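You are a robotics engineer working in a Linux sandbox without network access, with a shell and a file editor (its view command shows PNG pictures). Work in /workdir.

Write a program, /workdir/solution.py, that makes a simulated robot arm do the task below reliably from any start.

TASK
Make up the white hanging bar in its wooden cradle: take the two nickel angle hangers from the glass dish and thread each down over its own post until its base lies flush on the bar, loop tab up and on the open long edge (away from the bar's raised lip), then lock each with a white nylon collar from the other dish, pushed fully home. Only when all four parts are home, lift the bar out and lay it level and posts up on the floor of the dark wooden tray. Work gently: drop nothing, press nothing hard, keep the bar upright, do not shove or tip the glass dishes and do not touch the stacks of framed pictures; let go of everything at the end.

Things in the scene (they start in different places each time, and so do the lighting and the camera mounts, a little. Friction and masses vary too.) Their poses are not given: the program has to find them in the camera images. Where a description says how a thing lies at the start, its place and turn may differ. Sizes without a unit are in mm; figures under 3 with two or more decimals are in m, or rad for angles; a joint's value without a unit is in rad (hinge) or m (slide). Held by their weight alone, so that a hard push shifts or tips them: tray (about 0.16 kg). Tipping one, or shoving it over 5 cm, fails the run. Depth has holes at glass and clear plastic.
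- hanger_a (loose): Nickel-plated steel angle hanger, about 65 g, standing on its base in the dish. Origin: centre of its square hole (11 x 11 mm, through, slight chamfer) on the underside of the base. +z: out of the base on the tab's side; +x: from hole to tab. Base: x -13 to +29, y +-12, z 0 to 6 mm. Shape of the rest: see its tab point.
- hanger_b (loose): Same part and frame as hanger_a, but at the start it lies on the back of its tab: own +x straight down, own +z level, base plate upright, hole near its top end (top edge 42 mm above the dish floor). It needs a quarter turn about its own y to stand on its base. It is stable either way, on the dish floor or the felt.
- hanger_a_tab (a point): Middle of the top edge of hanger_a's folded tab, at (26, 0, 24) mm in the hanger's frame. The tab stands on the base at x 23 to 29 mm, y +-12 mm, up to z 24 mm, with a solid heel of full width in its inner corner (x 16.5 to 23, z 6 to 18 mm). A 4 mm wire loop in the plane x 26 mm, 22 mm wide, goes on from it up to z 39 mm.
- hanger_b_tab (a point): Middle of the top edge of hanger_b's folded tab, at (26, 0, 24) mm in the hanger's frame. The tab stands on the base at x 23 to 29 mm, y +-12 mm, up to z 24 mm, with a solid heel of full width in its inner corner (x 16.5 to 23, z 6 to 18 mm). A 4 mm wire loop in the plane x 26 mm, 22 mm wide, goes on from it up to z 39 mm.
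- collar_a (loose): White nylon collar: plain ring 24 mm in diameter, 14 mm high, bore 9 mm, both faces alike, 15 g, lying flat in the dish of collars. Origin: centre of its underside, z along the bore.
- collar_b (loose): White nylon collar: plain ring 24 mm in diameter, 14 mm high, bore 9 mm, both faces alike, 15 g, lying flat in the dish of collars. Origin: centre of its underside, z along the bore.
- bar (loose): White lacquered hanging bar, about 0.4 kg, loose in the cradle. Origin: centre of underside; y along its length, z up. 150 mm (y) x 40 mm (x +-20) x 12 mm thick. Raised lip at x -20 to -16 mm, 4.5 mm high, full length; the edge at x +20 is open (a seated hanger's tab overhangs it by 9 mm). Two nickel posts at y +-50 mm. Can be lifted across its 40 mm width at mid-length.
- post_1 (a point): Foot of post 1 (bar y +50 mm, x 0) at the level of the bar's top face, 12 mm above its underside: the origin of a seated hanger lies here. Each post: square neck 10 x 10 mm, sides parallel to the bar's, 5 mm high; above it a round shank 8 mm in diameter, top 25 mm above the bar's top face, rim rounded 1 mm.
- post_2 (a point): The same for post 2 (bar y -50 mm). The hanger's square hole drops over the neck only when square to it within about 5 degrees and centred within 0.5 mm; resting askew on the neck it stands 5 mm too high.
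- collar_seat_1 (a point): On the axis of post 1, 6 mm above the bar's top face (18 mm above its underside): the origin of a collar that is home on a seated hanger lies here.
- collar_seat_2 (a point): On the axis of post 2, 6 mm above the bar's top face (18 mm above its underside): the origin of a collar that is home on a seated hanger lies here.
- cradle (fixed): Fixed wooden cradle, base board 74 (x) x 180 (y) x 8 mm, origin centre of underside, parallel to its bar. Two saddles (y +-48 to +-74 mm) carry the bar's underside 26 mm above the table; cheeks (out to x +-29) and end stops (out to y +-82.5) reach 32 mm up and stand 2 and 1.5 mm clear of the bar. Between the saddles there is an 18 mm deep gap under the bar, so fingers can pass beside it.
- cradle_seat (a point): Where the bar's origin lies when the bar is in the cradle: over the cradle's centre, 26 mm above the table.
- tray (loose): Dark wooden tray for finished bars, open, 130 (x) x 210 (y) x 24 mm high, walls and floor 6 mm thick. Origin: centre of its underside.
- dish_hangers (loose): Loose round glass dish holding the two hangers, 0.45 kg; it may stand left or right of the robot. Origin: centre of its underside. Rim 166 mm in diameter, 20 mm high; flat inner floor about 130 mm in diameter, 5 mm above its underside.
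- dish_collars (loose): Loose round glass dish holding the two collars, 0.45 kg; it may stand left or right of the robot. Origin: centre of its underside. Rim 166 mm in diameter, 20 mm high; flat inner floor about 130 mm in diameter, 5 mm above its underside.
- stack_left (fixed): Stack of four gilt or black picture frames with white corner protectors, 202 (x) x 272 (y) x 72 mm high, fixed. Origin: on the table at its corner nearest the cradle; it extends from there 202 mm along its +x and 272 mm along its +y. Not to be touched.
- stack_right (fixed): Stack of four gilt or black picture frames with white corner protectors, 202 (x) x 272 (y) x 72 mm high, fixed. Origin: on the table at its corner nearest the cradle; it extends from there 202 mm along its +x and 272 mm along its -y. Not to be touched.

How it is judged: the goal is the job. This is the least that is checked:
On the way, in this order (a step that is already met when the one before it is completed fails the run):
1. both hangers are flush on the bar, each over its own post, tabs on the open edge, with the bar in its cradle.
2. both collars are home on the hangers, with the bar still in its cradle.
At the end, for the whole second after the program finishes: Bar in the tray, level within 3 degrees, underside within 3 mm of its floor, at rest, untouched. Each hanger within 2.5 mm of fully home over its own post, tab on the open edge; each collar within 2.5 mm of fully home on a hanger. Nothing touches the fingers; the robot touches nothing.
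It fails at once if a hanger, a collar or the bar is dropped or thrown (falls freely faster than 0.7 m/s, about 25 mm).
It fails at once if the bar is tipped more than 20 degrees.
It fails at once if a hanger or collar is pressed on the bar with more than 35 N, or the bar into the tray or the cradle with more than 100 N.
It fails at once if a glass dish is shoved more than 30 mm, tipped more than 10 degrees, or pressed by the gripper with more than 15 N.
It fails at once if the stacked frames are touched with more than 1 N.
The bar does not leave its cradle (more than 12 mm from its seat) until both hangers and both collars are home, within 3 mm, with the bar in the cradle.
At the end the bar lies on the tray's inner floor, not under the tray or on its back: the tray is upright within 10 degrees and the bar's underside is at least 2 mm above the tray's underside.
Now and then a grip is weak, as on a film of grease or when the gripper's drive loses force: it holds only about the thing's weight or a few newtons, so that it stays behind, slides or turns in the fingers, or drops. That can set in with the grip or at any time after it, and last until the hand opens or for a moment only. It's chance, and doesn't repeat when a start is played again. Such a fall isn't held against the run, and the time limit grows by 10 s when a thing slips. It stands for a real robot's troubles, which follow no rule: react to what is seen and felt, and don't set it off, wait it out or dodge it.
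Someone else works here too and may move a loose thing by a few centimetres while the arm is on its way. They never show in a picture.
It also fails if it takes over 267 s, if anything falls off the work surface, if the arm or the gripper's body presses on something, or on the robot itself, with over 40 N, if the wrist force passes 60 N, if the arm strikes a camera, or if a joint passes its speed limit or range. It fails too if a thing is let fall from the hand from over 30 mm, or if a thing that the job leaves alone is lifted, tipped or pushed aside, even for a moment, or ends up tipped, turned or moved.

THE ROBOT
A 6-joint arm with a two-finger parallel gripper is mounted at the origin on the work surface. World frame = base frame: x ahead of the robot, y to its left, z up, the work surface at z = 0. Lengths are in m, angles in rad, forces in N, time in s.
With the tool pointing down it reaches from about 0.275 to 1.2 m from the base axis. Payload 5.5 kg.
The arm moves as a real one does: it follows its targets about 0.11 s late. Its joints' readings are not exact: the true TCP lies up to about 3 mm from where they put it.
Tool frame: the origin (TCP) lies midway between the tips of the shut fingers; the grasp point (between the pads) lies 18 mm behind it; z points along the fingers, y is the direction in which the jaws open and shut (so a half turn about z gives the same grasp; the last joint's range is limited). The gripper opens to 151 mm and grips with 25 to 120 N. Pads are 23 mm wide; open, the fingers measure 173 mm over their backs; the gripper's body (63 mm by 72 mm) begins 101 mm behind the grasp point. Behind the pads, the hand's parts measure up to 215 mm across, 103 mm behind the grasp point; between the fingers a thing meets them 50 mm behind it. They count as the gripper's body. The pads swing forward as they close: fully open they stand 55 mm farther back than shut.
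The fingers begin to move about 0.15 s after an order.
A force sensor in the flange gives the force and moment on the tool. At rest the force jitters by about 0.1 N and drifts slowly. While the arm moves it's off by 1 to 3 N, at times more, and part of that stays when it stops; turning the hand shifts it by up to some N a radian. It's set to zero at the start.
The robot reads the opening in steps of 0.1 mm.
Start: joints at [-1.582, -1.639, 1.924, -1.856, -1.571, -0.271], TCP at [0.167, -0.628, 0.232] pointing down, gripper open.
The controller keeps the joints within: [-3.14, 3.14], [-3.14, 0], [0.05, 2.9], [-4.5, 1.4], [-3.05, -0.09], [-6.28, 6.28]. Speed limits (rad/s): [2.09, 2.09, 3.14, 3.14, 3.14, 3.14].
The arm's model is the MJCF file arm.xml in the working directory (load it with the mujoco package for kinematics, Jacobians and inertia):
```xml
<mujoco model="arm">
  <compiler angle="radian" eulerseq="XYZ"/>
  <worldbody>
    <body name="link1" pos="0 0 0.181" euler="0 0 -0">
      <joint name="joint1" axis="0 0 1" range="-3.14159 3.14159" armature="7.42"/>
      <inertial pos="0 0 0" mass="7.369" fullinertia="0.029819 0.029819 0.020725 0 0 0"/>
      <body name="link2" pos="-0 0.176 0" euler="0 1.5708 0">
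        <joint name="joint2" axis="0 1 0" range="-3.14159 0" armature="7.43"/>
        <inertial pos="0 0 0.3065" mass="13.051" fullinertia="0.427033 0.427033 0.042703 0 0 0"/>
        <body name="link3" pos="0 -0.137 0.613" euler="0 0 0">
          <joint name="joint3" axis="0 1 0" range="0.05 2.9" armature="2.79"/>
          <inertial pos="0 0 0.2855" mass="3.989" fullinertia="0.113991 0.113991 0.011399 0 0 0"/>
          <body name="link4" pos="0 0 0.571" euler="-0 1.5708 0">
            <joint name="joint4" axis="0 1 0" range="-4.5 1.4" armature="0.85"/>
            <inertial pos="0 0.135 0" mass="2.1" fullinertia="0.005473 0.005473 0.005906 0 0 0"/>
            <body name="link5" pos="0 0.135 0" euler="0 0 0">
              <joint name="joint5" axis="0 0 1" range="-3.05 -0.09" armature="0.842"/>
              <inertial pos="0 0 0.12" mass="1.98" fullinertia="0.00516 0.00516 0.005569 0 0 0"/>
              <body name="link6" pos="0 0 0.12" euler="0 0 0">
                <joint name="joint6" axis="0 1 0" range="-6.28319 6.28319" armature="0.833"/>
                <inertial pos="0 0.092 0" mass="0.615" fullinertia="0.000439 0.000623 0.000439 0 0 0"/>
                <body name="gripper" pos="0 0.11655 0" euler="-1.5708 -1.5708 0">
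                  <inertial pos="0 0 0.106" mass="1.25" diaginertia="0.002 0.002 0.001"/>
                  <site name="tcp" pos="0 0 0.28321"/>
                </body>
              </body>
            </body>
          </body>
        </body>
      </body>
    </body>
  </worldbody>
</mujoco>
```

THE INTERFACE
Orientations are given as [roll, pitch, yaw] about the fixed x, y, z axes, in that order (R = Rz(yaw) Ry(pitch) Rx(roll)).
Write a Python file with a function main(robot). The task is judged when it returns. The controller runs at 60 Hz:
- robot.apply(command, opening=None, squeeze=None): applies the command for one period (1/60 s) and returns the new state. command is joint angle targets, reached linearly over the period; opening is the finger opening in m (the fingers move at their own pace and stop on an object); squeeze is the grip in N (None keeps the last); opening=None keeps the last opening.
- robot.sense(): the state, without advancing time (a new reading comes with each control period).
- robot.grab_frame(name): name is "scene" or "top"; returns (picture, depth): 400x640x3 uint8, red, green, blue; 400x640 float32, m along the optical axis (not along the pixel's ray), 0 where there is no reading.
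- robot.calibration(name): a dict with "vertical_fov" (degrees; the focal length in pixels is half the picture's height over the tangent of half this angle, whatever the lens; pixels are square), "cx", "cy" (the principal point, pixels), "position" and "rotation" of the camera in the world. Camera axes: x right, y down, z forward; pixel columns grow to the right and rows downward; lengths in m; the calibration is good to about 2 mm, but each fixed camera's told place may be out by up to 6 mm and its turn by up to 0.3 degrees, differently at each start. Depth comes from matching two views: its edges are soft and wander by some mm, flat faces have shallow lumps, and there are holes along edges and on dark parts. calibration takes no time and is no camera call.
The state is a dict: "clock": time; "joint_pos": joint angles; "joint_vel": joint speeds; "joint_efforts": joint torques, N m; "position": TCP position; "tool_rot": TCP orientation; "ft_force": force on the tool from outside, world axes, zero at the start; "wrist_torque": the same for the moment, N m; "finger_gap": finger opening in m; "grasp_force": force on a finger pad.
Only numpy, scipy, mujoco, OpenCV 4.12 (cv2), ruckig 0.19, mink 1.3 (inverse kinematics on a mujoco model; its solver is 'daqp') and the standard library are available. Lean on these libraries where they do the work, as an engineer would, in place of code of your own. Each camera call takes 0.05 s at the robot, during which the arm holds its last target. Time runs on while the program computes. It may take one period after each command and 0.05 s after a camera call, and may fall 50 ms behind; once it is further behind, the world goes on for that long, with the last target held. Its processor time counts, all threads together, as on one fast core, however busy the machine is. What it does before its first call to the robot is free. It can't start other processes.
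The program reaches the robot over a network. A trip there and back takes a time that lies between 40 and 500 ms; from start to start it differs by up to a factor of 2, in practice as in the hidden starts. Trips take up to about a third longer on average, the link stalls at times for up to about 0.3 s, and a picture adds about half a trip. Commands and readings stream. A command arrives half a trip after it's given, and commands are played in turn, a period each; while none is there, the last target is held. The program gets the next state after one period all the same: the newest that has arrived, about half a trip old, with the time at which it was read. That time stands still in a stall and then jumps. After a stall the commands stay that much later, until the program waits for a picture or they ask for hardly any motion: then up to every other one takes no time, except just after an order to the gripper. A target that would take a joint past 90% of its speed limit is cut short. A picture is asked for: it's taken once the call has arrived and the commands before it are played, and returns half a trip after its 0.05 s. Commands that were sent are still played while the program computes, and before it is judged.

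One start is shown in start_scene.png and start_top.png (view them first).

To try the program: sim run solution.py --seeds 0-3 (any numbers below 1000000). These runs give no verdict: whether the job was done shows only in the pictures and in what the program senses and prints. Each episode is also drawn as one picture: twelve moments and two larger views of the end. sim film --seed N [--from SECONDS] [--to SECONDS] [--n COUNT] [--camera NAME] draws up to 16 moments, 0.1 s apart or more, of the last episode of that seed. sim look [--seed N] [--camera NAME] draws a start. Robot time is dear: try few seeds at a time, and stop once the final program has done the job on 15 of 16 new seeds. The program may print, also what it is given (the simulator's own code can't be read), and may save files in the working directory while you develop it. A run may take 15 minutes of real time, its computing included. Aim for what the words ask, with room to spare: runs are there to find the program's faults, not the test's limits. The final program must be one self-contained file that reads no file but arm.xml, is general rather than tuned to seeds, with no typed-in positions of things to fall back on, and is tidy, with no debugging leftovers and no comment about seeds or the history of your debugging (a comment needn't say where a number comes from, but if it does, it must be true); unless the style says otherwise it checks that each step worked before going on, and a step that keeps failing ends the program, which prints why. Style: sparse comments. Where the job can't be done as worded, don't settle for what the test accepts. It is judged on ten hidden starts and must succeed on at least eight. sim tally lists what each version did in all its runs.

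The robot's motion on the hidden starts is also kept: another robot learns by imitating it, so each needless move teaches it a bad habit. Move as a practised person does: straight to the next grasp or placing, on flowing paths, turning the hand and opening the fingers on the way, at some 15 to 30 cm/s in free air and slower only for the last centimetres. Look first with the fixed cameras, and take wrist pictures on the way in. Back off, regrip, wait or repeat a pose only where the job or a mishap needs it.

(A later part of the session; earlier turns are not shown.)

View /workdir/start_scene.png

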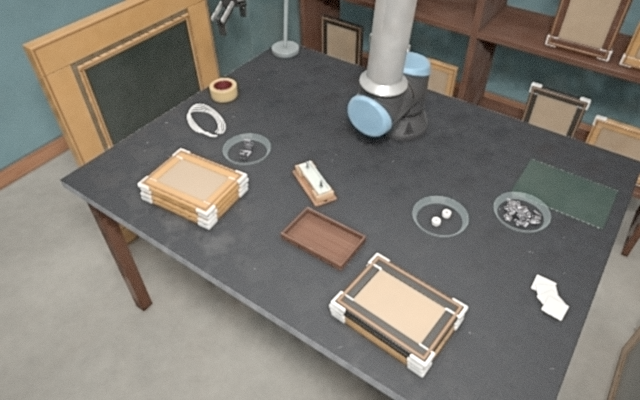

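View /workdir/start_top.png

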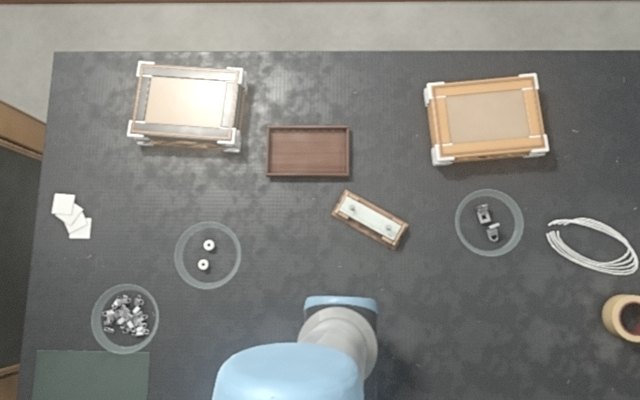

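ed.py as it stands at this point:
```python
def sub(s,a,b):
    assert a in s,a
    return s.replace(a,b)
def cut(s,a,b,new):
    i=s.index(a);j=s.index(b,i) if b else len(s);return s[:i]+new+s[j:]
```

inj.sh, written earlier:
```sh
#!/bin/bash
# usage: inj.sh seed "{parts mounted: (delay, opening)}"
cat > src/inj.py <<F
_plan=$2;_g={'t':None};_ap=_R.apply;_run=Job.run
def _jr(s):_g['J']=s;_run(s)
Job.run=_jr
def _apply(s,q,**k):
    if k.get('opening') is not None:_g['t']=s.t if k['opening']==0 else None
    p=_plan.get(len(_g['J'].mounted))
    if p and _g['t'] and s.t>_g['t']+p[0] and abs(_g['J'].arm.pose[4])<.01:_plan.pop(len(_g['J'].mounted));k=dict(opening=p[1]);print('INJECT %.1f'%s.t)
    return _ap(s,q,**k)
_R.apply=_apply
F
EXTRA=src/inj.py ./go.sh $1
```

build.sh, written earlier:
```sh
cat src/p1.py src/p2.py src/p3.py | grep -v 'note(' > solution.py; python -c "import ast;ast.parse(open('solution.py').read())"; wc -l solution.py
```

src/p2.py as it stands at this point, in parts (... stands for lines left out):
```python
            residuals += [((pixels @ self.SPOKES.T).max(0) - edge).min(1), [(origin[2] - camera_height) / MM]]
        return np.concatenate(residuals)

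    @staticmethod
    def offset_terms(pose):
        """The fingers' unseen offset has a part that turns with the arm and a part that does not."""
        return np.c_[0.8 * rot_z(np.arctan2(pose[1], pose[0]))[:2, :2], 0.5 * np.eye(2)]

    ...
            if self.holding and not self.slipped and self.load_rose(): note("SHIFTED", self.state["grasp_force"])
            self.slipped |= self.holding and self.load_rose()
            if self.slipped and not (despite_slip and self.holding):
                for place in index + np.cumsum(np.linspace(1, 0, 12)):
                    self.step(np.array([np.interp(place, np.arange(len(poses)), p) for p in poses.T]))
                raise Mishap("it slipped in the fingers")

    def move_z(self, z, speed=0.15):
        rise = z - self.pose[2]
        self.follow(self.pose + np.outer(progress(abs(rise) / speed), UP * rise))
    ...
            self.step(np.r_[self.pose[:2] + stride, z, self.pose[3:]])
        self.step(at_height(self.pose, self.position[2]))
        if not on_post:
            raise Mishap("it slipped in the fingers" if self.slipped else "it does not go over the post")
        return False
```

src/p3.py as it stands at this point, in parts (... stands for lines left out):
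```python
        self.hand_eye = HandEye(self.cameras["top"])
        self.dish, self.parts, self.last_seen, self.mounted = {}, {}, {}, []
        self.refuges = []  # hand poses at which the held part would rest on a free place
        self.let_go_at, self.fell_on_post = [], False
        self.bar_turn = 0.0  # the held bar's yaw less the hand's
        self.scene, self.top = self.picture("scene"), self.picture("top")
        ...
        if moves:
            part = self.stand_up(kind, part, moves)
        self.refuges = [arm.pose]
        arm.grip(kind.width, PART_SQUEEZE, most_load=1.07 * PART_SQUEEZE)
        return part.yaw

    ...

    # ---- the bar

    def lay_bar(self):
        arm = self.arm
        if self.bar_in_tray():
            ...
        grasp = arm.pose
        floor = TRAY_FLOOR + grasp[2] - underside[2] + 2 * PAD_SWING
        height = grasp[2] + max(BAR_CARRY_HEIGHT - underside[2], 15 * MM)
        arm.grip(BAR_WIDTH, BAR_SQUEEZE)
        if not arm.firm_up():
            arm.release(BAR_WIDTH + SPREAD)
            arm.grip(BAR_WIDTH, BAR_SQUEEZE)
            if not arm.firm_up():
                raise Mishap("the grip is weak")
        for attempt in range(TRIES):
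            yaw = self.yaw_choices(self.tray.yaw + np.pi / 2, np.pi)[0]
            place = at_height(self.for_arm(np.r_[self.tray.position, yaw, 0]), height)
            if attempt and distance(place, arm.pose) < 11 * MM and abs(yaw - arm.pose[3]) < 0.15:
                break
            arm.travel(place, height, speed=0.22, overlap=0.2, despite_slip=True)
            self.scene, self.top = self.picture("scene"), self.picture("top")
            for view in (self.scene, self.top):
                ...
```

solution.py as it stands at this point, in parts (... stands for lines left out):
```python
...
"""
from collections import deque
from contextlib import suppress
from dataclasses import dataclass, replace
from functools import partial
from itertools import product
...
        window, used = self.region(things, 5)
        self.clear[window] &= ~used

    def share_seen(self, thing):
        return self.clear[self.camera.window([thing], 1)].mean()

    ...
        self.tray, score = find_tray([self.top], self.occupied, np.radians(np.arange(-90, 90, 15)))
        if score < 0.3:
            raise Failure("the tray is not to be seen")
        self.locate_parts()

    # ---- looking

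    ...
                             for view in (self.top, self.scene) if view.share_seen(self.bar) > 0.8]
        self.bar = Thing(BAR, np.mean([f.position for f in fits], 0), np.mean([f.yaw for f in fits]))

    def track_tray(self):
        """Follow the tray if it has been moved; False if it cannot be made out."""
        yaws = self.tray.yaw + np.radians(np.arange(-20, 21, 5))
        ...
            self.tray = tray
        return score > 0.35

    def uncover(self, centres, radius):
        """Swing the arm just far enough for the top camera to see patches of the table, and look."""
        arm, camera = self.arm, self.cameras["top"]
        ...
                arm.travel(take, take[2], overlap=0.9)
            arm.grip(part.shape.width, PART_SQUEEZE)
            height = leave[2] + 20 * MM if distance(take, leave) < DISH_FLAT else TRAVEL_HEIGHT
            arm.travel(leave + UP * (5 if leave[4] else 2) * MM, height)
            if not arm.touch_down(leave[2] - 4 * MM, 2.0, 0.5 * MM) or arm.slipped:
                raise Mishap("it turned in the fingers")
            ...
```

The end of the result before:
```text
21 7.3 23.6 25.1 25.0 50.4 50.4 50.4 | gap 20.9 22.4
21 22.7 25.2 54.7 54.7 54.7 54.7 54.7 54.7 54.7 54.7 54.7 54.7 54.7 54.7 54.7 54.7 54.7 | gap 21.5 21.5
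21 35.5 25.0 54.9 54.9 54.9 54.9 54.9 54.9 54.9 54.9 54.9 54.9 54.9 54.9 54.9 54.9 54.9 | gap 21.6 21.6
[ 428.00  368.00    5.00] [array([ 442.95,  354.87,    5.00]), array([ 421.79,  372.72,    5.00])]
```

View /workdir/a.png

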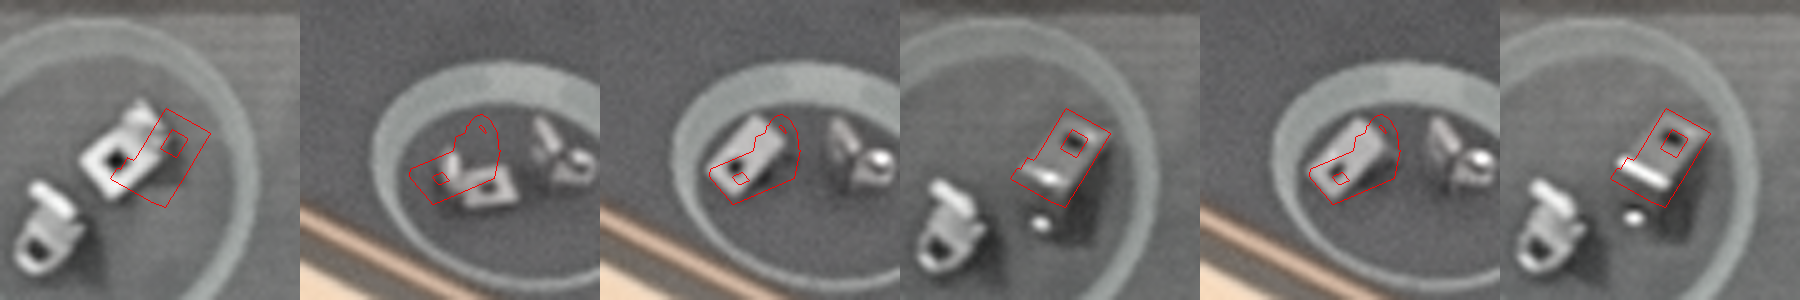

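```bash
cd /workdir; python - <<'E'
from ed import *
s=open('src/p2.py').read()
s=cut(s,"                for place in index +","                raise Mishap(\"it slipped in","""                self.brake(poses[index:], 0.0 if self.holding else 35 * MM)
""")
s=sub(s,"    def move_z(",'''    def brake(self, poses, rise):
        """Slow to a stop along poses; an emptied hand rises clear of what it has dropped."""
        places = np.cumsum(np.clip(np.linspace(1, -0.7, 20), 0, 1))
        for place, share in zip(places, np.sin(np.linspace(0, np.pi / 2, 20)) ** 2):
            pose = np.array([np.interp(place, np.arange(len(poses)), column) for column in poses.T])
            self.step(pose + UP * rise * share)

    def move_z(''')
open('src/p2.py','w').write(s)
s=open('src/p3.py').read()
s=sub(s,"most_load=1.07 * PART_SQUEEZE)","1.07 * PART_SQUEEZE if self.attempt < 2 else np.inf)")
s=sub(s,"    @staticmethod\n    def persist(name, step, recover):\n        for _ in","    def persist(self, name, step, recover):\n        for self.attempt in")
s=sub(s,"self.let_go_at, self.fell_on_post = [], False","self.let_go_at, self.fell_on_post, self.attempt = [], False, 0")
s=cut(s,"        arm.grip(BAR_WIDTH, BAR_SQUEEZE)\n","        for attempt in range","        self.lift_bar(height)\n")
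s=sub(s,"    def lay_bar(",'''    def lift_bar(self, height):
        """Grip the bar and lift it straight up; if the grip does not hold, lower it and grip again."""
        arm, grasp = self.arm, self.arm.pose
        for _ in range(3):
            arm.grip(BAR_WIDTH, BAR_SQUEEZE)
            if arm.firm_up():
                with suppress(Mishap):
                    arm.move_z(height)
                    arm.wait_for(lambda: arm.position[2] > height - 1.5 * MM, 1.0)
                if not (arm.slipped or arm.load_rose()):
                    return
                if not arm.holding:
                    break
                arm.touch_down(grasp[2] + 1 * MM, 7.0, 1.3 * MM)
            arm.release(BAR_WIDTH + SPREAD)
            arm.move_z(grasp[2])
        raise Mishap("it slipped in the fingers")

    def lay_bar(''')
s=sub(s,"speed=0.22, overlap=0.2,","speed=0.25,")
open('src/p3.py','w').write(s)
E
./inj.sh 20 "{4:(0.6,.046)}";./inj.sh 21 "{4:(2.9,.046)}"
```

```text
seed 20: ran (67.47 s, 1.57 s of it while the program computed)
  peaks : {'wrist_N': 14.38, 'joint_speed': 0.63}; upsets: ['tray was moved 26 mm at 3.3 s']
    7.8 thread 51.0
    10.9   stuck 4.6
    12.1 seated: miss [0.34 0.01 0.03] aim [0. 0.]
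    20.2 stood at [3.41] [-4.15 -0.52] [-4.5   1.05]
    25.2 thread 50.7
    29.3 seated: miss [ 0.18 -0.02 -0.05] aim [0.02 0.02]
    35.7 thread 50.8
    38.7 seated: miss [ 0.13 -0.1   0.29] aim [0.03 0.02]
    41.3 tray [652. -84.   0.] [0.   1.05]
    45.2 thread 50.8
    48.1 seated: miss [ 0.07 -0.06  0.3 ] aim [0.01 0.02]
    INJECT 51.4
    51.7 WEAK 43.167073130607605
    52.0 mishap
    bar: it slipped in the fingers
    54.1 tray [652. -84.   0.] [0.   1.16]
    54.1 fit 0.8320613465017281
    54.1 bar at [523.18  94.48  23.86] -0.03296325708755016 0.66723746 True False
    58.6 SHIFTED 79.7187324546394
    59.0 tray [652. -84.   0.] [0.   0.51]
    63.0 bar down 7.210293888432469
    63.0 mishap
    bar: it may not lie flat
    65.4 tray [652. -84.   0.] [0.   0.52]
    65.4 fit 0.9553377553435176
    65.4 bar at [651.08 -83.23   4.23] 0.015366287201750633 0.748427 False True
    The bar is made up and lies in the tray.
seed 20 drawn, picture: /workdir/pics/film_55_20.png
seed 21: ran (85.15 s, 2.22 s of it while the program computed)
  peaks : {'wrist_N': 12.98, 'joint_speed': 0.63}
    9.8 thread 50.4
    13.8 seated: miss [ 0.18 -0.13  0.11] aim [0. 0.]
    19.5 WEAK 22.380791511386633
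    19.8 mishap
    second hanger: it slipped in the fingers
    28.9 tray [660.  28.   0.] [0.   1.09]
    28.9 loose (1, [422.0, 371.0, 5.0], 2.5, 0.86)
    32.6 WEAK 8.128972118720412
    32.9 mishap
    second hanger: it slipped in the fingers
    38.2 tray [660.  28.   0.] [0.   1.09]
    38.2 loose (1, [421.0, 369.0, 5.0], 2.51, 0.86)
    45.6 stood at [1.91] [-0.63 -0.52] [-0.98  1.05]
    50.2 thread 50.7
    51.5   stuck 24.8
    55.1   stuck 4.8
    57.0 seated: miss [ 3.14 -0.58 -0.03] aim [0. 0.]
    63.0 thread 50.6
    65.9 seated: miss [ 0.78 -0.49  0.22] aim [ 0.74 -0.33]
    68.2 tray [660.  28.   0.] [0.   1.09]
    72.0 thread 50.6
    74.8 seated: miss [ 0.74 -0.59  0.22] aim [ 0.64 -0.36]
    79.5 tray [668.  36.   0.] [0.   0.64]
    80.1 tray [672.  36.   0.] [0.   0.56]
    INJECT 80.5
    80.7 WEAK 42.971118092536926
    81.1 mishap
    bar: the tray's floor was not felt
    83.1 tray [660.  28.   0.] [0.   0.49]
    83.1 fit 0.9086997289639425
    83.1 bar at [669.97  36.24   5.57] -0.020036546158861496 0.75388 False True
    The bar is made up and lies in the tray.
seed 21 drawn, picture: /workdir/pics/film_56_21.png
```

```bash
cd /workdir; python - <<'E'
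from ed import *
s=open('src/p3.py').read()
s=cut(s,"    def track_tray","    def uncover",'''    def tray_in(self, views):
        yaws = self.tray.yaw + np.radians(np.arange(-20, 21, 5))
        return find_tray(views, self.occupied, yaws, distance(PLAN, self.tray.position) < 0.07)

    def track_tray(self):
        """Follow the tray if it has been moved; False if it cannot be made out."""
        views = [self.top, self.scene]
        tray, score = self.tray_in(views)
        if score < 0.35:
            return False
        if score < 0.85:
            # Partly hidden: cancel the bias by hiding the same parts of the last good pictures.
            known, old_views = self.tray_reference
            biased, _ = self.tray_in([old.hidden_like(view) for old, view in zip(old_views, views)])
            tray = Thing(TRAY, tray.position + known.position - biased.position, tray.yaw + known.yaw - biased.yaw)
        else:
            self.tray_reference = tray, views
        note("tray", tray.position / MM, np.array([tray.yaw, score]))
        self.tray = tray
        return True

''')
s=sub(s,"        self.locate_parts()\n","        self.tray_reference = self.tray, [self.top, self.scene]\n        self.locate_parts()\n")
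s=sub(s,"(5 if leave[4] else 2)","(5.5 if leave[4] else 2)")
open('src/p3.py','w').write(s)
s=open('src/p1.py').read()
s=sub(s,"    def share_seen",'''    def hidden_like(self, other):
        view = copy(self)
        view.clear = self.clear & other.clear
        return view

    def share_seen''').replace("from dataclasses","from copy import copy\nfrom dataclasses")
open('src/p1.py','w').write(s)
E
bash build.sh; awk 'length>120' solution.py; sed -n '/^class Arm/,$p' solution.py | head -470
```

```bash
cd /workdir; sed -n '/# ---- the parts/,$p' solution.py
```

```text
1405 solution.py
class Arm:
    def __init__(self, robot, kinematics):
        self.robot, self.kinematics = robot, kinematics
        self.state = robot.sense()
        self.joints = np.array(self.state["joint_pos"])
        self.pose = np.r_[self.state["position"], self.state["tool_rot"][2], 0.0]
        self.history = deque([self.state] * 12, maxlen=12)
        self.force_zero = np.zeros(3)
        self.orders = deque()
        self.held_width, self.squeeze, self.firm_at = 0.0, 0.0, 0.0
        self.slipped, self.most_load = False, np.inf

    @property
    def position(self):
        return self.state["position"]

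    @property
    def gap(self):
        return self.state["finger_gap"]

    @property
    def force(self):
        return self.recent("ft_force", 3).mean(0) - self.force_zero

    @property
    def holding(self):
        return self.held_width > 0 and -9 * MM < self.gap - self.held_width < 3 * MM

    def recent(self, key, count):
        return np.array([state[key] for state in self.history][-count:])

    def step(self, pose):
        joints = self.kinematics.solve(pose, self.joints)
        if joints is None:
            raise Failure("a pose is out of the arm's reach")
        self.pose, self.joints = pose, joints
        self.state = self.robot.apply(joints, **(self.orders.popleft() if self.orders else {}))
        if self.state["clock"] > self.history[-1]["clock"]:
            self.history.append(self.state)
        if self.held_width:
            if self.state["grasp_force"] > 0.9 * self.squeeze:
                self.firm_at = 0.0
            due = self.squeeze if self.state["clock"] > self.firm_at else LEAST_SQUEEZE
            self.slipped |= self.state["grasp_force"] < 0.75 * due or not self.holding

    def wait_for(self, done, seconds, yielding=False):
        """Stay until done() is true; a yielding hand gives way sideways to what pushes it."""
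        for _ in range(round(seconds / DT)):
            self.step(self.pose + yielding * 0.3 * np.r_[self.position[:2] - self.pose[:2], 0, 0, 0])
            if done():
                return True
        return False

    def settled(self):
        positions = self.recent("position", 5)
        return np.ptp(positions, axis=0).max() < 0.15 * MM and abs(positions - self.pose[:3]).max() < 1 * MM

    def tare(self):
        self.wait_for(self.settled, 1.2)
        self.force_zero = self.recent("ft_force", 5).mean(0)

    def set_opening(self, opening):
        self.orders = deque([{"opening": opening, "squeeze": LEAST_SQUEEZE}])
        self.held_width, self.slipped = 0.0, False

    def grip(self, width, squeeze, most_load=np.inf):
        """Close gently. The pads swing forward as they bite, so the hand gives way upwards."""
        self.set_opening(width + 1.5 * MM)
        self.follow([self.pose] * max(1, round((self.gap - width) / FINGER_SPEED / DT)))
        for bite in np.arange(-1, 4, 0.4) * MM:
            self.set_opening(width - bite)
            self.step(self.pose + UP * (bite > 0.5 * MM) * width / 450)
        self.set_opening(0.0)
        self.wait_for(lambda: self.recent("grasp_force", 2).min() > 0.85 * LEAST_SQUEEZE, 0.8)
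        if not -5 * MM < self.gap - width < 1.5 * MM:
            raise Mishap(f"the fingers closed to {self.gap / MM:.0f} mm instead of {width / MM:.0f} mm")
        self.orders.extend([{}] * 8 + [{"squeeze": squeeze}])  # firm up as it lifts off
        self.held_width, self.squeeze, self.firm_at = width, squeeze, self.state["clock"] + 1.0
        self.most_load = most_load

    def firm_up(self):
        """Squeeze fully before lifting; False if the force does not come."""
        self.orders = deque({"squeeze": squeeze} for squeeze in np.linspace(LEAST_SQUEEZE, self.squeeze, 8))
        while self.orders:
            self.step(np.r_[self.position[:2], self.pose[2:]] + UP * self.held_width / 450)
        firm = self.wait_for(lambda: self.state["grasp_force"] > 0.9 * self.squeeze, 0.7, yielding=True)
        return firm and not self.slipped

    def release(self, opening):
        self.set_opening(opening)
        if not self.wait_for(lambda: self.gap > opening - 10 * MM, 2.0):
            raise Failure("the fingers do not open")

    def load_rose(self):
        """A thing that has slid down the pads loads them more."""
        loads = self.recent("grasp_force", 12)
        steady = loads[0] > self.squeeze and np.ptp(loads[:4]) < 0.3
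        return loads[-2:].min() > min(self.most_load, loads[0] + 2.5 if steady else np.inf)

    def follow(self, poses, despite_slip=False):
        for index, pose in enumerate(poses):
            self.step(pose)
            self.slipped |= self.holding and self.load_rose()
            if self.slipped and not (despite_slip and self.holding):
                self.brake(poses[index:], 0.0 if self.holding else 35 * MM)
                raise Mishap("it slipped in the fingers")

    def brake(self, poses, rise):
        """Slow to a stop along poses; an emptied hand rises clear of what it has dropped."""
        places = np.cumsum(np.clip(np.linspace(1, -0.7, 20), 0, 1))
        for place, share in zip(places, np.sin(np.linspace(0, np.pi / 2, 20)) ** 2):
            pose = np.array([np.interp(place, np.arange(len(poses)), column) for column in poses.T])
            self.step(pose + UP * rise * share)

    def move_z(self, z, speed=0.15):
        rise = z - self.pose[2]
        self.follow(self.pose + np.outer(progress(abs(rise) / speed), UP * rise))

    def travel(self, goal, height=TRAVEL_HEIGHT, speed=0.3, overlap=0.55, despite_slip=False):
        """Rise to height, cross over and come down on goal, all in one blended move."""
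        start, end = at_height(self.pose, max(self.pose[2], height)), at_height(goal, max(goal[2], height))
        route = self.kinematics.route(start, end, self.joints)
        if route is None:
            raise Failure("the arm has no room for the next move")
        joint_seconds = (abs(np.diff(route, axis=0)) * (len(route) - 1) / [1.2, 1.2, 1.5, 1.5, 1.5, 2.0]).max()
        length = np.linalg.norm(np.diff(between(start, end, np.linspace(0, 1, 9))[:, :3], axis=0), axis=1).sum()
        cross = between(start, end, progress(max(length / speed, joint_seconds, abs(end[4] - start[4]))))
        rise, fall = (np.outer(progress(abs(d[2]) / (0.7 * speed)), d) for d in (start - self.pose, goal - end))
        cross_at = round((1 - overlap) * len(rise))
        fall_at = max(cross_at + len(cross) - round(overlap * len(fall)), len(rise))
        ticks = np.arange(fall_at + len(fall))
        legs = (0, rise), (cross_at, cross - start), (fall_at, fall)
        self.follow(self.pose + sum(leg[np.clip(ticks - at, 0, len(leg) - 1)] * (ticks >= at)[:, None]
                                    for at, leg in legs), despite_slip)

    def sink(self, lead, speed=0.012):
        """Next target height. The arm is stiff, so force is bounded by how far the target leads it."""
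        return max(self.pose[2] - speed * DT, self.position[2] - lead)

    def touch_down(self, lowest, force, lead):
        """Lower until something pushes back with force; False if nothing does above lowest."""
        self.tare()
        for _ in range(round(15 / DT)):
            if self.force[2] > force or self.position[2] < lowest or (self.held_width and not self.holding):
                break
            if self.force[2] < 1.5:
                self.force_zero += self.force * DT  # follow the sensor's drift
            self.step(at_height(self.pose, self.sink(lead)))
        touched = self.force[2] > force
        self.step(at_height(self.pose, self.position[2]))
        return touched

    def thread(self, home, entry, ledge, neck_reach=2 * MM):
        """Lower the held part over its post; True once it is pressed home near the pose home.

        The post's top is met entry above home and its neck, if any, ledge above. Where the part
        lands on one of them it is circled outwards under light pressure until it drops.
        False means that it is on the post but not known to be home.
        """
        self.tare()
        centre, swing, angle, stuck_at = home[:2].copy(), np.zeros(2), 0.0, None
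        for _ in range(round(35 / DT)):
            force, height = self.force, self.position[2] - home[2]
            on_post = height < entry - 2.4 * MM
            if self.slipped or height < -2 * MM:
                break
            if height < SLACK and force[2] > 5.5:
                self.step(at_height(self.pose, self.position[2]))
                return True
            if stuck_at is None and force[2] > 2.5 and height > SLACK:
                stuck_at = height
            elif stuck_at is not None and height < max(stuck_at - 1.2 * MM, SLACK):
                centre, swing, angle, stuck_at = centre + swing, np.zeros(2), 0.0, None

            if stuck_at is None:
                running = on_post and force[2] < 1.8 and self.pose[2] > home[2] + ledge + SLACK
                z = (self.sink(4 * MM, 0.025) if running else self.sink(0.65 * MM) if force[2] > 2.5
                     else min(self.sink(0.9 * MM), self.pose[2]))
            else:
                z = self.sink(0.4 * MM if force[2] > 1.5 else 0.6 * MM)
                pitch, speed, reach = ((0.7 * MM, 3 * MM, neck_reach) if on_post else
                                       (2.2 * MM, 6 * MM, 8 * MM) if ledge else (1.1 * MM, 5 * MM, 4.5 * MM))
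                if force[2] > 2.2 and distance(self.pose, self.position) < 1.6 * MM:
                    angle += speed * DT / (pitch / (2 * np.pi) * np.hypot(angle, 2))
                    swing = pitch * angle / (2 * np.pi) * heading(angle)
                if np.linalg.norm(swing) > reach:
                    break
            push = np.linalg.norm(force[:2])
            if push > 2:
                centre += force[:2] / push * min(push - 2, 8) * 0.25 * MM * DT
            stride = np.clip(centre + swing - self.pose[:2], -0.01 * DT, 0.01 * DT)
            self.step(np.r_[self.pose[:2] + stride, z, self.pose[3:]])
        self.step(at_height(self.pose, self.position[2]))
        if not on_post:
            raise Mishap("it slipped in the fingers" if self.slipped else "it does not go over the post")
        return False


# ---------------------------------------------------------------- the job

SPREAD = 16 * MM  # how much wider than a thing the fingers open
PART_SQUEEZE, BAR_SQUEEZE = 50, 70
TIP_GAP = 3 * MM
GRIP_POINT = {HANGER: np.array([16 * MM, 0, TIP_GAP]), COLLAR: np.array([0, 0, TIP_GAP])}
LYING_GRIP_POINT = np.array([9 * MM, 0, TIP_GAP])
PAD_SWING = 0.6 * MM  # how far the pads push a part down as they squeeze
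CARRY_HEIGHT, BAR_CARRY_HEIGHT = 88 * MM, 44 * MM
HOVER_HEIGHT = 62 * MM
# Grids over a finger's pad and its links: sideways, outwards from the pad's face, back from the tip.
PADS = (-PAD_HALF, 0, PAD_HALF), (0, FINGER_THICK), (0, 15 * MM, 30 * MM)
LINKS = (-26 * MM, 26 * MM), (0, 15 * MM, 30 * MM), np.arange(42, 170, 6) * MM
MOST_YAW = 4.6
TRIES = 7


def seat_of(kind, side):
    return np.array([0, side * POST_Y, BAR_THICK + (HANGER_THICK if kind is COLLAR else 0)])


class Job:
    def __init__(self, robot, kinematics):
        self.robot, self.kinematics = robot, kinematics
        self.arm = Arm(robot, kinematics)
        self.cameras = {name: Camera(robot.calibration(name)) for name in ("scene", "top")}
        self.hand_eye = HandEye(self.cameras["top"])
        self.dish, self.parts, self.last_seen, self.mounted = {}, {}, {}, []
        self.refuges = []  # hand poses at which the held part would rest on a free place
        self.let_go_at, self.fell_on_post, self.attempt = [], False, 0
        self.bar_turn = 0.0  # the held bar's yaw less the hand's
        self.scene, self.top = self.picture("scene"), self.picture("top")
        self.first_top = self.top
        for view in (self.top, self.scene):
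            view.camera.level(view.depth)
        cloud = self.top.camera.cloud(self.top.depth * self.top.clear, 4)
        self.tall = cKDTree(cloud[(abs(cloud[:, 2] - 0.075) < 0.02) & (np.hypot(*cloud.T[:2]) > 0.25)])
        self.stacks = grow(self.top.plan(abs(heights(self.top) - 0.075) < 0.02, 0.072) > 0.5, 2)
        self.bar, self.cradle = self.locate_cradle()
        self.occupied = self.stacks | (self.cradle.outside(PLAN, CRADLE_SIZE) < 6 * MM)
        self.tray, score = find_tray([self.top], self.occupied, np.radians(np.arange(-90, 90, 15)))
        if score < 0.3:
            raise Failure("the tray is not to be seen")
        self.tray_reference = self.tray, [self.top, self.scene]
        self.locate_parts()

    # ---- looking

    def picture(self, name):
        balls = self.kinematics.balls(self.arm.joints, self.arm.gap)
        return View(self.cameras[name], *self.robot.grab_frame(name), balls)

    def look_from_top(self):
        self.top = self.picture("top")
        if abs(self.arm.pose[4]) < 0.01:
            self.hand_eye.sight(self.top, *self.kinematics.wrist(self.arm.joints))

    def look(self):
        self.scene = self.picture("scene")
        self.look_from_top()

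    def locate_cradle(self):
        """Find the bar in its cradle, and shift the scene camera to agree with the top one there."""
        bar, score = guess_bar(self.top, CRADLE_SEAT, np.radians(np.arange(-90, 90, 5)), ~self.stacks)
        if score < 0.35:
            raise Failure("the bar is not to be seen")
        pair, _ = self.top.fit([bar, Thing(CRADLE, bar.position * [1, 1, 0], bar.yaw)])
        turned = [replace(thing, yaw=thing.yaw + np.pi) for thing in pair]
        if lip_shadow(self.top, turned[0]) > max(lip_shadow(self.top, pair[0]), 0) + 1.5:
            pair, _ = self.top.fit(turned)
        for _ in range(2):
            (seen, _), _ = self.scene.fit(pair, rounds=8)
            self.scene.camera.position += pair[0].position - seen.position
        return pair

    def locate_parts(self):
        dishes = find_dishes(self.top)
        for kind, wanted in ((COLLAR, [[COLLAR]] * 2), (HANGER, [[HANGER], [HANGER_ON_BACK]])):
            found = [find_parts(self.top, wanted, dish, DISH_FLAT - 8 * MM) for dish in dishes]
            best = max(range(len(found)), key=lambda i: sum(score for _, score in found[i]), default=None)
            if best is None or len(found[best]) < 2:
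                raise Failure("the hangers and collars are not all to be seen")
            self.dish[kind] = dishes.pop(best)
            self.remember(kind, [part for part, _ in found[best]])

    def remember(self, kind, parts):
        self.parts[kind] = parts
        self.last_seen[kind] = (self.top, self.scene), list(parts)

    def likeness(self, kind, part):
        """Correlation of a part's looks now and when it was located; None if it is hidden."""
        views, parts = self.last_seen[kind]
        scores, weights = [], []
        for before, now in zip(views, (self.top, self.scene)):
            window, used = now.region([part])
            used &= before.clear[window]
            for other in parts:
                if other not in self.parts[kind]:
                    used &= ~grow(now.camera.draw([other], window).any((2, 3)), 1)
            if used.sum() > 45:
                a, b = (soften(v.tone[window]) - soften(v.tone[window], 2.5) for v in (before, now))
                scores.append(np.corrcoef(a[used], b[used])[0, 1])
                weights.append(np.sum(a[used] ** 2))
        return np.average(scores, weights=weights) if scores else None

    def undisturbed(self, kind, part):
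        scores = {other: self.likeness(kind, other) for other in self.parts[kind]}
        return scores[part] is not None and all(score is None or score > 0.5 for score in scores.values())

    def assembly(self, bar):
        return [bar] + [Thing(kind, bar.point(seat_of(kind, side)), bar.yaw) for kind, side in self.mounted]

    def track_bar(self):
        """The bar has play in its cradle, and threading a part may have shifted it."""
        fits = [self.bar] + [view.fit(self.assembly(self.bar), [self.cradle], rounds=3)[0][0]
                             for view in (self.top, self.scene) if view.share_seen(self.bar) > 0.8]
        self.bar = Thing(BAR, np.mean([f.position for f in fits], 0), np.mean([f.yaw for f in fits]))

    def tray_in(self, views):
        yaws = self.tray.yaw + np.radians(np.arange(-20, 21, 5))
        return find_tray(views, self.occupied, yaws, distance(PLAN, self.tray.position) < 0.07)

    def track_tray(self):
        """Follow the tray if it has been moved; False if it cannot be made out."""
        views = [self.top, self.scene]
        tray, score = self.tray_in(views)
        if score < 0.35:
            return False
        if score < 0.85:
            # Partly hidden: cancel the bias by hiding the same parts of the last good pictures.
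            known, old_views = self.tray_reference
            biased, _ = self.tray_in([old.hidden_like(view) for old, view in zip(old_views, views)])
            tray = Thing(TRAY, tray.position + known.position - biased.position, tray.yaw + known.yaw - biased.yaw)
        else:
            self.tray_reference = tray, views
        self.tray = tray
        return True

    def uncover(self, centres, radius):
        """Swing the arm just far enough for the top camera to see patches of the table, and look."""
        arm, camera = self.arm, self.cameras["top"]
        circle = radius * np.c_[heading(np.arange(12) * np.pi / 6), np.zeros(12)]
        rays = np.vstack([c + share * circle for c in centres for share in (0.4, 1)]) - camera.position
        rays /= np.linalg.norm(rays, axis=1, keepdims=True)
        start = at_height(arm.pose, max(arm.pose[2], TRAVEL_HEIGHT + 15 * MM))
        for swing in sorted(np.arange(-30, 31) * 0.06, key=abs):
            goal = np.r_[rot_z(swing) @ start[:3], start[3] + swing, 0]
            route = self.kinematics.route(start, goal, arm.joints)
            if route is not None and goal[0] > 0.05:
                balls = self.kinematics.balls(route[-1], arm.gap)
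                misses = np.linalg.norm(np.cross(rays[:, None], balls[:, :3] - camera.position), axis=2)
                if np.all(misses > balls[:, 3]):
                    arm.travel(goal, goal[2], overlap=0.35)
                    self.look()
                    return True
        return False

    def floor_at(self, point):
        if any(distance(point, dish) < DISH_RIM for dish in self.dish.values()):
            return DISH_FLOOR
        for thing, size, floor in ((self.bar, BAR_SIZE, CRADLE_SEAT + BAR_THICK),
                                   (self.cradle, CRADLE_SIZE, 8 * MM), (self.tray, TRAY_SIZE, TRAY_FLOOR)):
            if thing.outside(point, size) < 0:
                return floor
        return 0.0

    def find_loose(self, kind, count, least):
        """Up to count parts, resting any way up, in their dish or wherever else they have turned up."""
        dish = self.dish[kind]
        fixed = [self.cradle] + self.assembly(self.bar) + self.parts[HANGER if kind is COLLAR else COLLAR]
        found = [part for part, _ in find_parts(self.top, [RESTS[kind]] * count, dish, DISH_FLAT - 3 * MM)]
        skip = grow(self.stacks, 6) | (distance(PLAN, dish) < DISH_FLAT - 10 * MM)
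        skip |= np.min([distance(PLAN, place) for place in self.let_go_at + [dish]], 0) > 0.3
        for other in fixed[2:]:
            skip |= distance(PLAN, other.middle) < 32 * MM
        for spot in new_spots(self.first_top, self.top, skip):
            spot = spot + [0, 0, self.floor_at(spot)]
            found += [part for part, _ in find_parts(self.top, [RESTS[kind]], spot, 20 * MM)
                      if self.top.support(part, fixed) > self.first_top.support(part, fixed) + 0.25]
        parts = []
        while found and len(parts) < count:
            support = {part: self.top.support(part, fixed + parts) for part in found}
            best = max(found, key=support.get)
            if support[best] < least:
                break
            parts.append(best)
            found = [part for part in found if distance(part.middle, best.middle) > 20 * MM]
        return parts

    def seen_on_post(self, kind, side):
        fixed = [self.cradle] + self.assembly(self.bar)
        poses = product(np.radians([-24, -12, 0, 12, 24]), (0, 6 * MM)) if kind is HANGER else [(0, 0)]
        parts = [Thing(kind, self.bar.point(seat_of(kind, side) + [0, 0, z]), self.bar.yaw + turn)
                 for turn, z in poses]
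        part = max(parts, key=lambda p: self.top.support(p, fixed))
        least = max(0.1, self.first_top.support(part, fixed) + 0.4) if kind is HANGER else 0.48
        return self.top.share_seen(part) > 0.9 and self.top.support(part, fixed) > least

    def relocate(self, kind, side=None):
        """Find the parts of one kind again; True if one has fallen over the post on that side."""
        count = 2 - sum(k is kind for k, _ in self.mounted)
        places = [self.arm.pose[:3] * [1, 1, 0]] + [part.position for part in self.parts[kind]]
        parts, on_post = [], False
        for radius, least in ((0.09, 0.72), (0.16, 0.72), (0.25, 0.72), (0.16, 0.5)):
            if len(parts) + on_post < count and self.uncover(places, radius):
                dishes = find_dishes(self.top)
                for key, known in self.dish.items():
                    self.dish[key] = next((d for d in dishes if distance(d, known) < DISH_RIM), known)
                self.track_tray()
                parts = self.find_loose(kind, count, least)
                on_post = len(parts) < count and side is not None and self.seen_on_post(kind, side)
                places += [self.dish[kind]] + self.let_go_at[-1:]
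        if not (parts or on_post):
            raise Failure("a part is lost")
        self.remember(kind, parts)
        return on_post

    # ---- choosing grasps and places

    def room(self, part, pose, outline):
        """Least clearance of a piece of the hand, opened for part, from the low things on the table."""
        half = (part.shape.width + SPREAD) / 2
        local = [[x, side * (half + y), -z] for x, y, z in product(*outline) for side in (1, -1)]
        points = pose[:3] + local @ tool_turn(pose).T
        z = points[:, 2]
        wall = np.linspace([DISH_FLAT, DISH_FLOOR], [DISH_RIM, DISH_HEIGHT], 8)
        room = [cdist(np.c_[distance(points, dish), z], wall) for dish in self.dish.values()]
        room += [cdist(points, other.point(other.shape.points)) for other in self.loose() if other is not part]
        room.append(np.maximum(abs(self.tray.outside(points, TRAY_SIZE) + 3 * MM) - 3 * MM, z - 24 * MM))
        if part.position[2] < CRADLE_SEAT:
            room.append(np.maximum(self.cradle.outside(points, CRADLE_SIZE), z - 78 * MM))
        return min(r.min() for r in room)

    def awkward(self, part):
        """Whether a fallen part has to be moved clear of the cradle before it can be taken properly."""
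        beside = part.shape not in RESTS and self.cradle.outside(part.middle, CRADLE_SIZE) < 25 * MM
        return beside or part.position[2] > TRAY_FLOOR + MM

    def loose(self):
        return self.parts[HANGER] + self.parts[COLLAR]

    def yaw_choices(self, yaw, period):
        """The yaws equal to yaw modulo period that suit the last joint, the nearest first."""
        nearest = self.arm.pose[3] + wrap(yaw - self.arm.pose[3], period)
        choices = [y for y in nearest + period * np.arange(-2, 3) if abs(y) < MOST_YAW]
        return sorted(choices, key=lambda y: abs(y - self.arm.pose[3]))

    def upright_grasp(self, part):
        point = part.point(GRIP_POINT.get(part.shape, LYING_GRIP_POINT))
        if part.shape is not COLLAR:
            return np.r_[point, self.yaw_choices(part.yaw, np.pi)[0], 0]

        def cost(pose):
            turning = abs(pose[3] - self.arm.pose[3]) + 2 * abs(wrap(pose[3] - self.bar.yaw, np.pi))
            return turning + 2 * max(0, 7 - self.room(part, pose, PADS) / MM)

        yaws = [self.yaw_choices(self.bar.yaw + turn, np.pi)[0] for turn in np.radians(np.arange(0, 180, 10))]
        return min((np.r_[point, yaw, 0] for yaw in yaws), key=cost)

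    def turning_spot(self, kind, part):
        in_dish = [p for p in self.loose() if distance(p.middle, self.dish[kind]) < DISH_RIM]
        return self.dish[kind] if in_dish == [part] else self.free_spot(part.middle, part)

    def leaning_grasp(self, part, lying, spot):
        """A leaning grasp of part where it is lying, and the opposite lean that stands it up at spot."""
        options = []
        for lean, yaw in product(np.radians([20, 25, 30, 40, 50, 60]), self.yaw_choices(lying.yaw, np.pi)[:2]):
            inset = PAD_HALF * np.cos(lean) + 2 * MM
            sign = round(np.cos(yaw - lying.yaw))
            grasp = np.r_[lying.point([inset, 0, PAD_HALF * np.sin(lean) + TIP_GAP]), yaw, sign * lean]
            joints = self.clear_route(part, at_height(self.arm.pose, TRAVEL_HEIGHT), grasp, self.arm.joints, 1)
            if joints is None:
```

```text
    # ---- the parts

    def pick(self, kind):
        """Take hold of the next part, upright in an upright hand; gives the part's yaw."""
        arm = self.arm
        last = None
        if not self.parts[kind]:
            self.relocate(kind)
        for _ in range(TRIES):
            part = min(self.parts[kind], key=lambda p: (p.shape is not kind, distance(p.position, arm.pose)))
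            moves = self.plan_moves(kind, part)
            grasp = moves[0][0] if moves else self.upright_grasp(part)
            extra = 15 * MM * abs(grasp[4]) + max(0, part.position[2] - DISH_FLOOR)
            arm.set_opening(part.shape.width + SPREAD)
            arm.travel(at_height(self.for_arm(grasp), HOVER_HEIGHT + extra), TRAVEL_HEIGHT + extra)
            self.look()
            if self.undisturbed(kind, part) or (last and distance(part.position, last.position) < 3 * MM):
                break
            last = part
            self.relocate(kind)
        else:
            raise Failure("the parts do not stay where they were seen")
        if self.mounted:
            self.track_bar()
        if len(self.mounted) == 3:
            self.track_tray()
        self.parts[kind].remove(part)
        awkward = self.awkward(part)
        if awkward or self.room(part, grasp, PADS) < 2 * MM:
            if self.feel_down(self.for_arm(grasp), arm.pose[2]) or awkward:
                self.refuges = [arm.pose] if grasp[4] else []
                arm.grip(part.shape.width, PART_SQUEEZE)
                raise Mishap("it lay awkwardly")
        else:
            arm.travel(self.for_arm(grasp), arm.pose[2], speed=0.2, overlap=0.8)
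        if moves:
            part = self.stand_up(kind, part, moves)
        self.refuges = [arm.pose]
        arm.grip(kind.width, PART_SQUEEZE, 1.07 * PART_SQUEEZE if self.attempt < 2 else np.inf)
        return part.yaw

    def lower_onto(self, pose):
        on_glass = self.floor_at(pose[:3]) == DISH_FLOOR
        force, lead = (2.5, 0.6 * MM) if on_glass else (3.5, 1.2 * MM)
        return self.arm.touch_down(pose[2] + 0.5 * MM, force, lead)

    def feel_down(self, grasp, height):
        """Go down to a grasp that may be obstructed; True if the fingers had to stop short."""
        self.arm.travel(grasp + UP * 25 * MM, height, overlap=0.4)
        blocked = self.lower_onto(grasp)
        if blocked:
            self.arm.move_z(self.arm.pose[2] + 3.5 * MM)
        return blocked

    def stand_up(self, kind, part, moves):
        """Turn the part upright and bring the open hand upright around it; gives its new pose."""
        arm = self.arm
        origin, axes = part.point(part.shape.origin), rot_z(part.yaw) @ part.shape.turn
        for index, (take, leave) in enumerate(moves):
            turn = tool_turn(leave) @ tool_turn(take).T
            origin, axes = leave[:3] + turn @ (origin - take[:3]), turn @ axes
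            self.refuges = take, leave = self.for_arm(take), self.for_arm(leave)
            if index:
                arm.travel(take, take[2], overlap=0.9)
            arm.grip(part.shape.width, PART_SQUEEZE)
            height = leave[2] + 20 * MM if distance(take, leave) < DISH_FLAT else TRAVEL_HEIGHT
            arm.travel(leave + UP * (5.5 if leave[4] else 2) * MM, height)
            if not arm.touch_down(leave[2] - 4 * MM, 2.0, 0.5 * MM) or arm.slipped:
                raise Mishap("it turned in the fingers")
            arm.release(part.shape.width + SPREAD)
        part = Thing(kind, origin, np.arctan2(axes[1, 0], axes[0, 0]))
        grasp = self.for_arm(np.r_[part.point(GRIP_POINT[kind]), self.yaw_choices(part.yaw, np.pi)[0], 0])
        if abs(grasp[3] - arm.pose[3]) < 0.1:
            arm.travel(grasp, arm.pose[2] + 1 * MM, overlap=0.9)
        else:
            arm.travel(grasp, HOVER_HEIGHT + 10 * MM, overlap=0.2)
        return part

    def mount(self, kind, side):
        ledge = NECK_HEIGHT if kind is HANGER else 0.0
        if self.fell_on_post:
            place = self.home_pose(kind, side, self.yaw_choices(self.bar.yaw, np.pi)[0])
            home = self.for_arm(place) + self.hand_eye.expected_miss(place)
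            self.arm.set_opening(kind.width + 2 * SPREAD)
            self.feel_down(home + UP * ledge, TRAVEL_HEIGHT + ledge)
            self.reseat(kind, home[2], ledge)
        else:
            self.fetch_and_thread(kind, side, ledge)
        self.arm.release(kind.width + SPREAD)
        self.mounted.append((kind, side))
        self.fell_on_post = False

    def home_pose(self, kind, side, yaw):
        return np.r_[self.bar.point(seat_of(kind, side) + GRIP_POINT[kind]), yaw, 0] + UP * PAD_SWING

    def fetch_and_thread(self, kind, side, ledge):
        arm = self.arm
        part_yaw = self.pick(kind)
        pick = arm.pose
        turned = pick[3] + self.bar.yaw - part_yaw
        yaws = self.yaw_choices(turned, 2 * np.pi) if kind is HANGER else self.yaw_choices(self.bar.yaw, np.pi)
        seen = self.home_pose(kind, side, yaws[0])
        entry = BAR_THICK + POST_HEIGHT - seat_of(kind, side)[2]
        miss = self.hand_eye.expected_miss(seen, pick)
        arm.travel(self.for_arm(seen) + miss + UP * (entry + 3 * MM), CARRY_HEIGHT)
        if not self.mounted:
            arm.wait_for(arm.settled, 0.15)
            self.look_from_top()
        home = self.for_arm(seen)
        if arm.thread(home + miss, entry, ledge):
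            self.hand_eye.felt(pick, home, arm.pose[:2] - home[:2])
        else:
            self.reseat(kind, home[2], ledge)

    def reseat(self, kind, home, ledge):
        """Take a fresh grip on a part that is on its post, and work it down."""
        arm = self.arm
        jammed = arm.holding and not arm.slipped and arm.position[2] > home + 4 * MM
        if jammed and kind is COLLAR:
            raise Failure("a collar stops short of its seat")
        for _ in range(TRIES):
            if arm.holding and arm.pose[2] > home + ledge + 1 * MM:
                arm.touch_down(home + ledge + 1 * MM, 3.0, 0.9 * MM)
            arm.release(kind.width + SPREAD)
            arm.move_z(home + ledge)
            lowest = arm.pose - UP * ledge
            arm.grip(kind.width, PART_SQUEEZE)
            if arm.thread(lowest, POST_HEIGHT, ledge, neck_reach=1.5 * MM):
                return
            if ledge and not (jammed or arm.slipped) and arm.position[2] > home + ledge - 1.5 * MM:
                return  # it had already dropped over the neck
        raise Failure("a part on its post cannot be pushed home")

    def put_down(self, kind, side):
        """After a mishap, set down whatever is still held and find the parts afresh."""
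        arm = self.arm
        with suppress(Mishap):
            if arm.holding:
                places = list(self.refuges)
                if abs(arm.pose[4]) < 0.01:
                    places.append(np.r_[self.free_spot(arm.pose) + [0, 0, TIP_GAP], arm.pose[3:]])
                place = min(places, key=lambda p: distance(p, arm.pose) + 0.1 * abs(p - arm.pose)[3:].sum())
                above = place + UP * (20 if kind is HANGER else 13) * MM
                if distance(place, arm.pose) > 15 * MM or abs(place[4] - arm.pose[4]) > 0.1 or arm.pose[2] > above[2]:
                    height = CARRY_HEIGHT + 12 * MM if distance(place, arm.pose) > 30 * MM else above[2]
                    arm.travel(above, height, speed=0.2, overlap=0.35, despite_slip=True)
                self.lower_onto(place)
        arm.release(max(arm.held_width, arm.gap, kind.width) + SPREAD)
        self.let_go_at.append(arm.pose[:3] * [1, 1, 0])
        self.fell_on_post = self.relocate(kind, side)

    # ---- the bar

    def lift_bar(self, height):
        """Grip the bar and lift it straight up; if the grip does not hold, lower it and grip again."""
        arm, grasp = self.arm, self.arm.pose
        for _ in range(3):
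            arm.grip(BAR_WIDTH, BAR_SQUEEZE)
            if arm.firm_up():
                with suppress(Mishap):
                    arm.move_z(height)
                    arm.wait_for(lambda: arm.position[2] > height - 1.5 * MM, 1.0)
                if not (arm.slipped or arm.load_rose()):
                    return
                if not arm.holding:
                    break
                arm.touch_down(grasp[2] + 1 * MM, 7.0, 1.3 * MM)
            arm.release(BAR_WIDTH + SPREAD)
            arm.move_z(grasp[2])
        raise Mishap("it slipped in the fingers")

    def lay_bar(self):
        arm = self.arm
        if self.bar_in_tray():
            return
        if self.bar_in_cradle():  # closing on the cradle's centre line draws the bar clear of the cheeks
            self.bar = Thing(BAR, self.cradle.point([0, 0, CRADLE_SEAT]), self.cradle.yaw)
        underside = np.r_[self.bar.position, self.yaw_choices(self.bar.yaw + np.pi / 2, np.pi)[0], 0]
        underside = self.for_arm(underside) + self.hand_eye.expected_miss(underside)
        self.bar_turn = self.bar.yaw - underside[3]
        arm.set_opening(BAR_WIDTH + SPREAD)
        if self.bar_in_cradle():
            arm.travel(underside - UP * 1 * MM, overlap=0.4)
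        else:
            self.feel_down(underside, TRAVEL_HEIGHT)
        grasp = arm.pose
        floor = TRAY_FLOOR + grasp[2] - underside[2] + 2 * PAD_SWING
        height = grasp[2] + max(BAR_CARRY_HEIGHT - underside[2], 15 * MM)
        self.lift_bar(height)
        for attempt in range(TRIES):
            yaw = self.yaw_choices(self.tray.yaw + np.pi / 2, np.pi)[0]
            place = at_height(self.for_arm(np.r_[self.tray.position, yaw, 0]), height)
            if attempt and distance(place, arm.pose) < 11 * MM and abs(yaw - arm.pose[3]) < 0.15:
                break
            arm.travel(place, height, speed=0.25, despite_slip=True)
            self.scene, self.top = self.picture("scene"), self.picture("top")
            for view in (self.scene, self.top):
                view.hide(self.assembly(Thing(BAR, arm.pose[:3], yaw + self.bar_turn)))
            tray_seen = self.track_tray()
        else:
            raise Failure("the tray does not stay where it was seen")
        unsure = arm.slipped or not (tray_seen and self.bar_in_cradle())
        with suppress(Mishap):
            arm.move_z(floor + (22 if unsure else 3) * MM, 0.08)
        if not arm.touch_down(floor - 5 * MM, 7.0, 1.3 * MM):
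            raise Mishap("the tray's floor was not felt")
        if unsure or arm.slipped or abs(arm.pose[2] - floor) > 3 * MM:
            raise Mishap("it may not lie flat")
        arm.release(BAR_WIDTH + SPREAD)
        arm.move_z(TRAVEL_HEIGHT, 0.2)

    def bar_in_cradle(self):
        return np.linalg.norm(self.bar.position - self.cradle.point([0, 0, CRADLE_SEAT])) < 5 * MM

    def bar_in_tray(self):
        inside = self.tray.outside(self.bar.point(BAR.points), TRAY_SIZE).max() < -3 * MM
        return inside and self.bar.position[2] < TRAY_FLOOR + 4 * MM

    def refind_bar(self):
        """After a mishap, let go of the bar and see where it lies."""
        arm = self.arm
        arm.release(BAR_WIDTH + SPREAD)
        place, yaws = arm.pose[:3] * [1, 1, 0], arm.pose[3] + self.bar_turn + np.radians(np.arange(-30, 31, 5))
        if not self.uncover([place], 0.16):
            raise Failure("the arm cannot get out of the camera's way")
        self.track_tray()
        near = distance(PLAN, place) < 0.11
        bar, score = max((guess_bar(self.top, floor, yaws, near) for floor in (TRAY_FLOOR, CRADLE_SEAT)),
                         key=lambda item: item[1])
        camera = self.top.camera
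        middle = [[x * MM, y * MM, BAR_THICK] for x in range(-8, 9, 2) for y in range(-24, 25, 2)]
        cols, rows = camera.project(bar.point(middle)).round().astype(int).T
        top = max(np.median(heights(self.top)[rows, cols]), BAR_THICK)
        position = camera.on_plane(camera.project(bar.point([0, 0, BAR_THICK])), top) - [0, 0, BAR_THICK]
        (self.bar, *_), fit = self.top.fit(self.assembly(Thing(BAR, position, bar.yaw)), [self.cradle], rounds=8)
        if score < 0.45 or fit < 0.6:
            raise Failure("the bar has fallen and does not lie upright")

    # ---- the whole

    def persist(self, name, step, recover):
        for self.attempt in range(TRIES):
            try:
                return step()
            except Mishap as mishap:
                print(f"{name}: {mishap}")
                recover()
        raise Failure(f"{name} went wrong {TRIES} times")

    def run(self):
        far = -np.sign((self.dish[HANGER] - self.bar.position) @ rot_z(self.bar.yaw)[:, 1])
        for name, kind, side in (("first hanger", HANGER, far), ("second hanger", HANGER, -far),
                                 ("first collar", COLLAR, -far), ("second collar", COLLAR, far)):
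            self.persist(name, partial(self.mount, kind, side), partial(self.put_down, kind, side))
        self.persist("bar", self.lay_bar, self.refind_bar)


def main(robot):
    kinematics = Kinematics()
    try:
        Job(robot, kinematics).run()
    except Failure as failure:
        print(f"Stopped: {failure}")
    else:
        print("The bar is made up and lies in the tray.")
```

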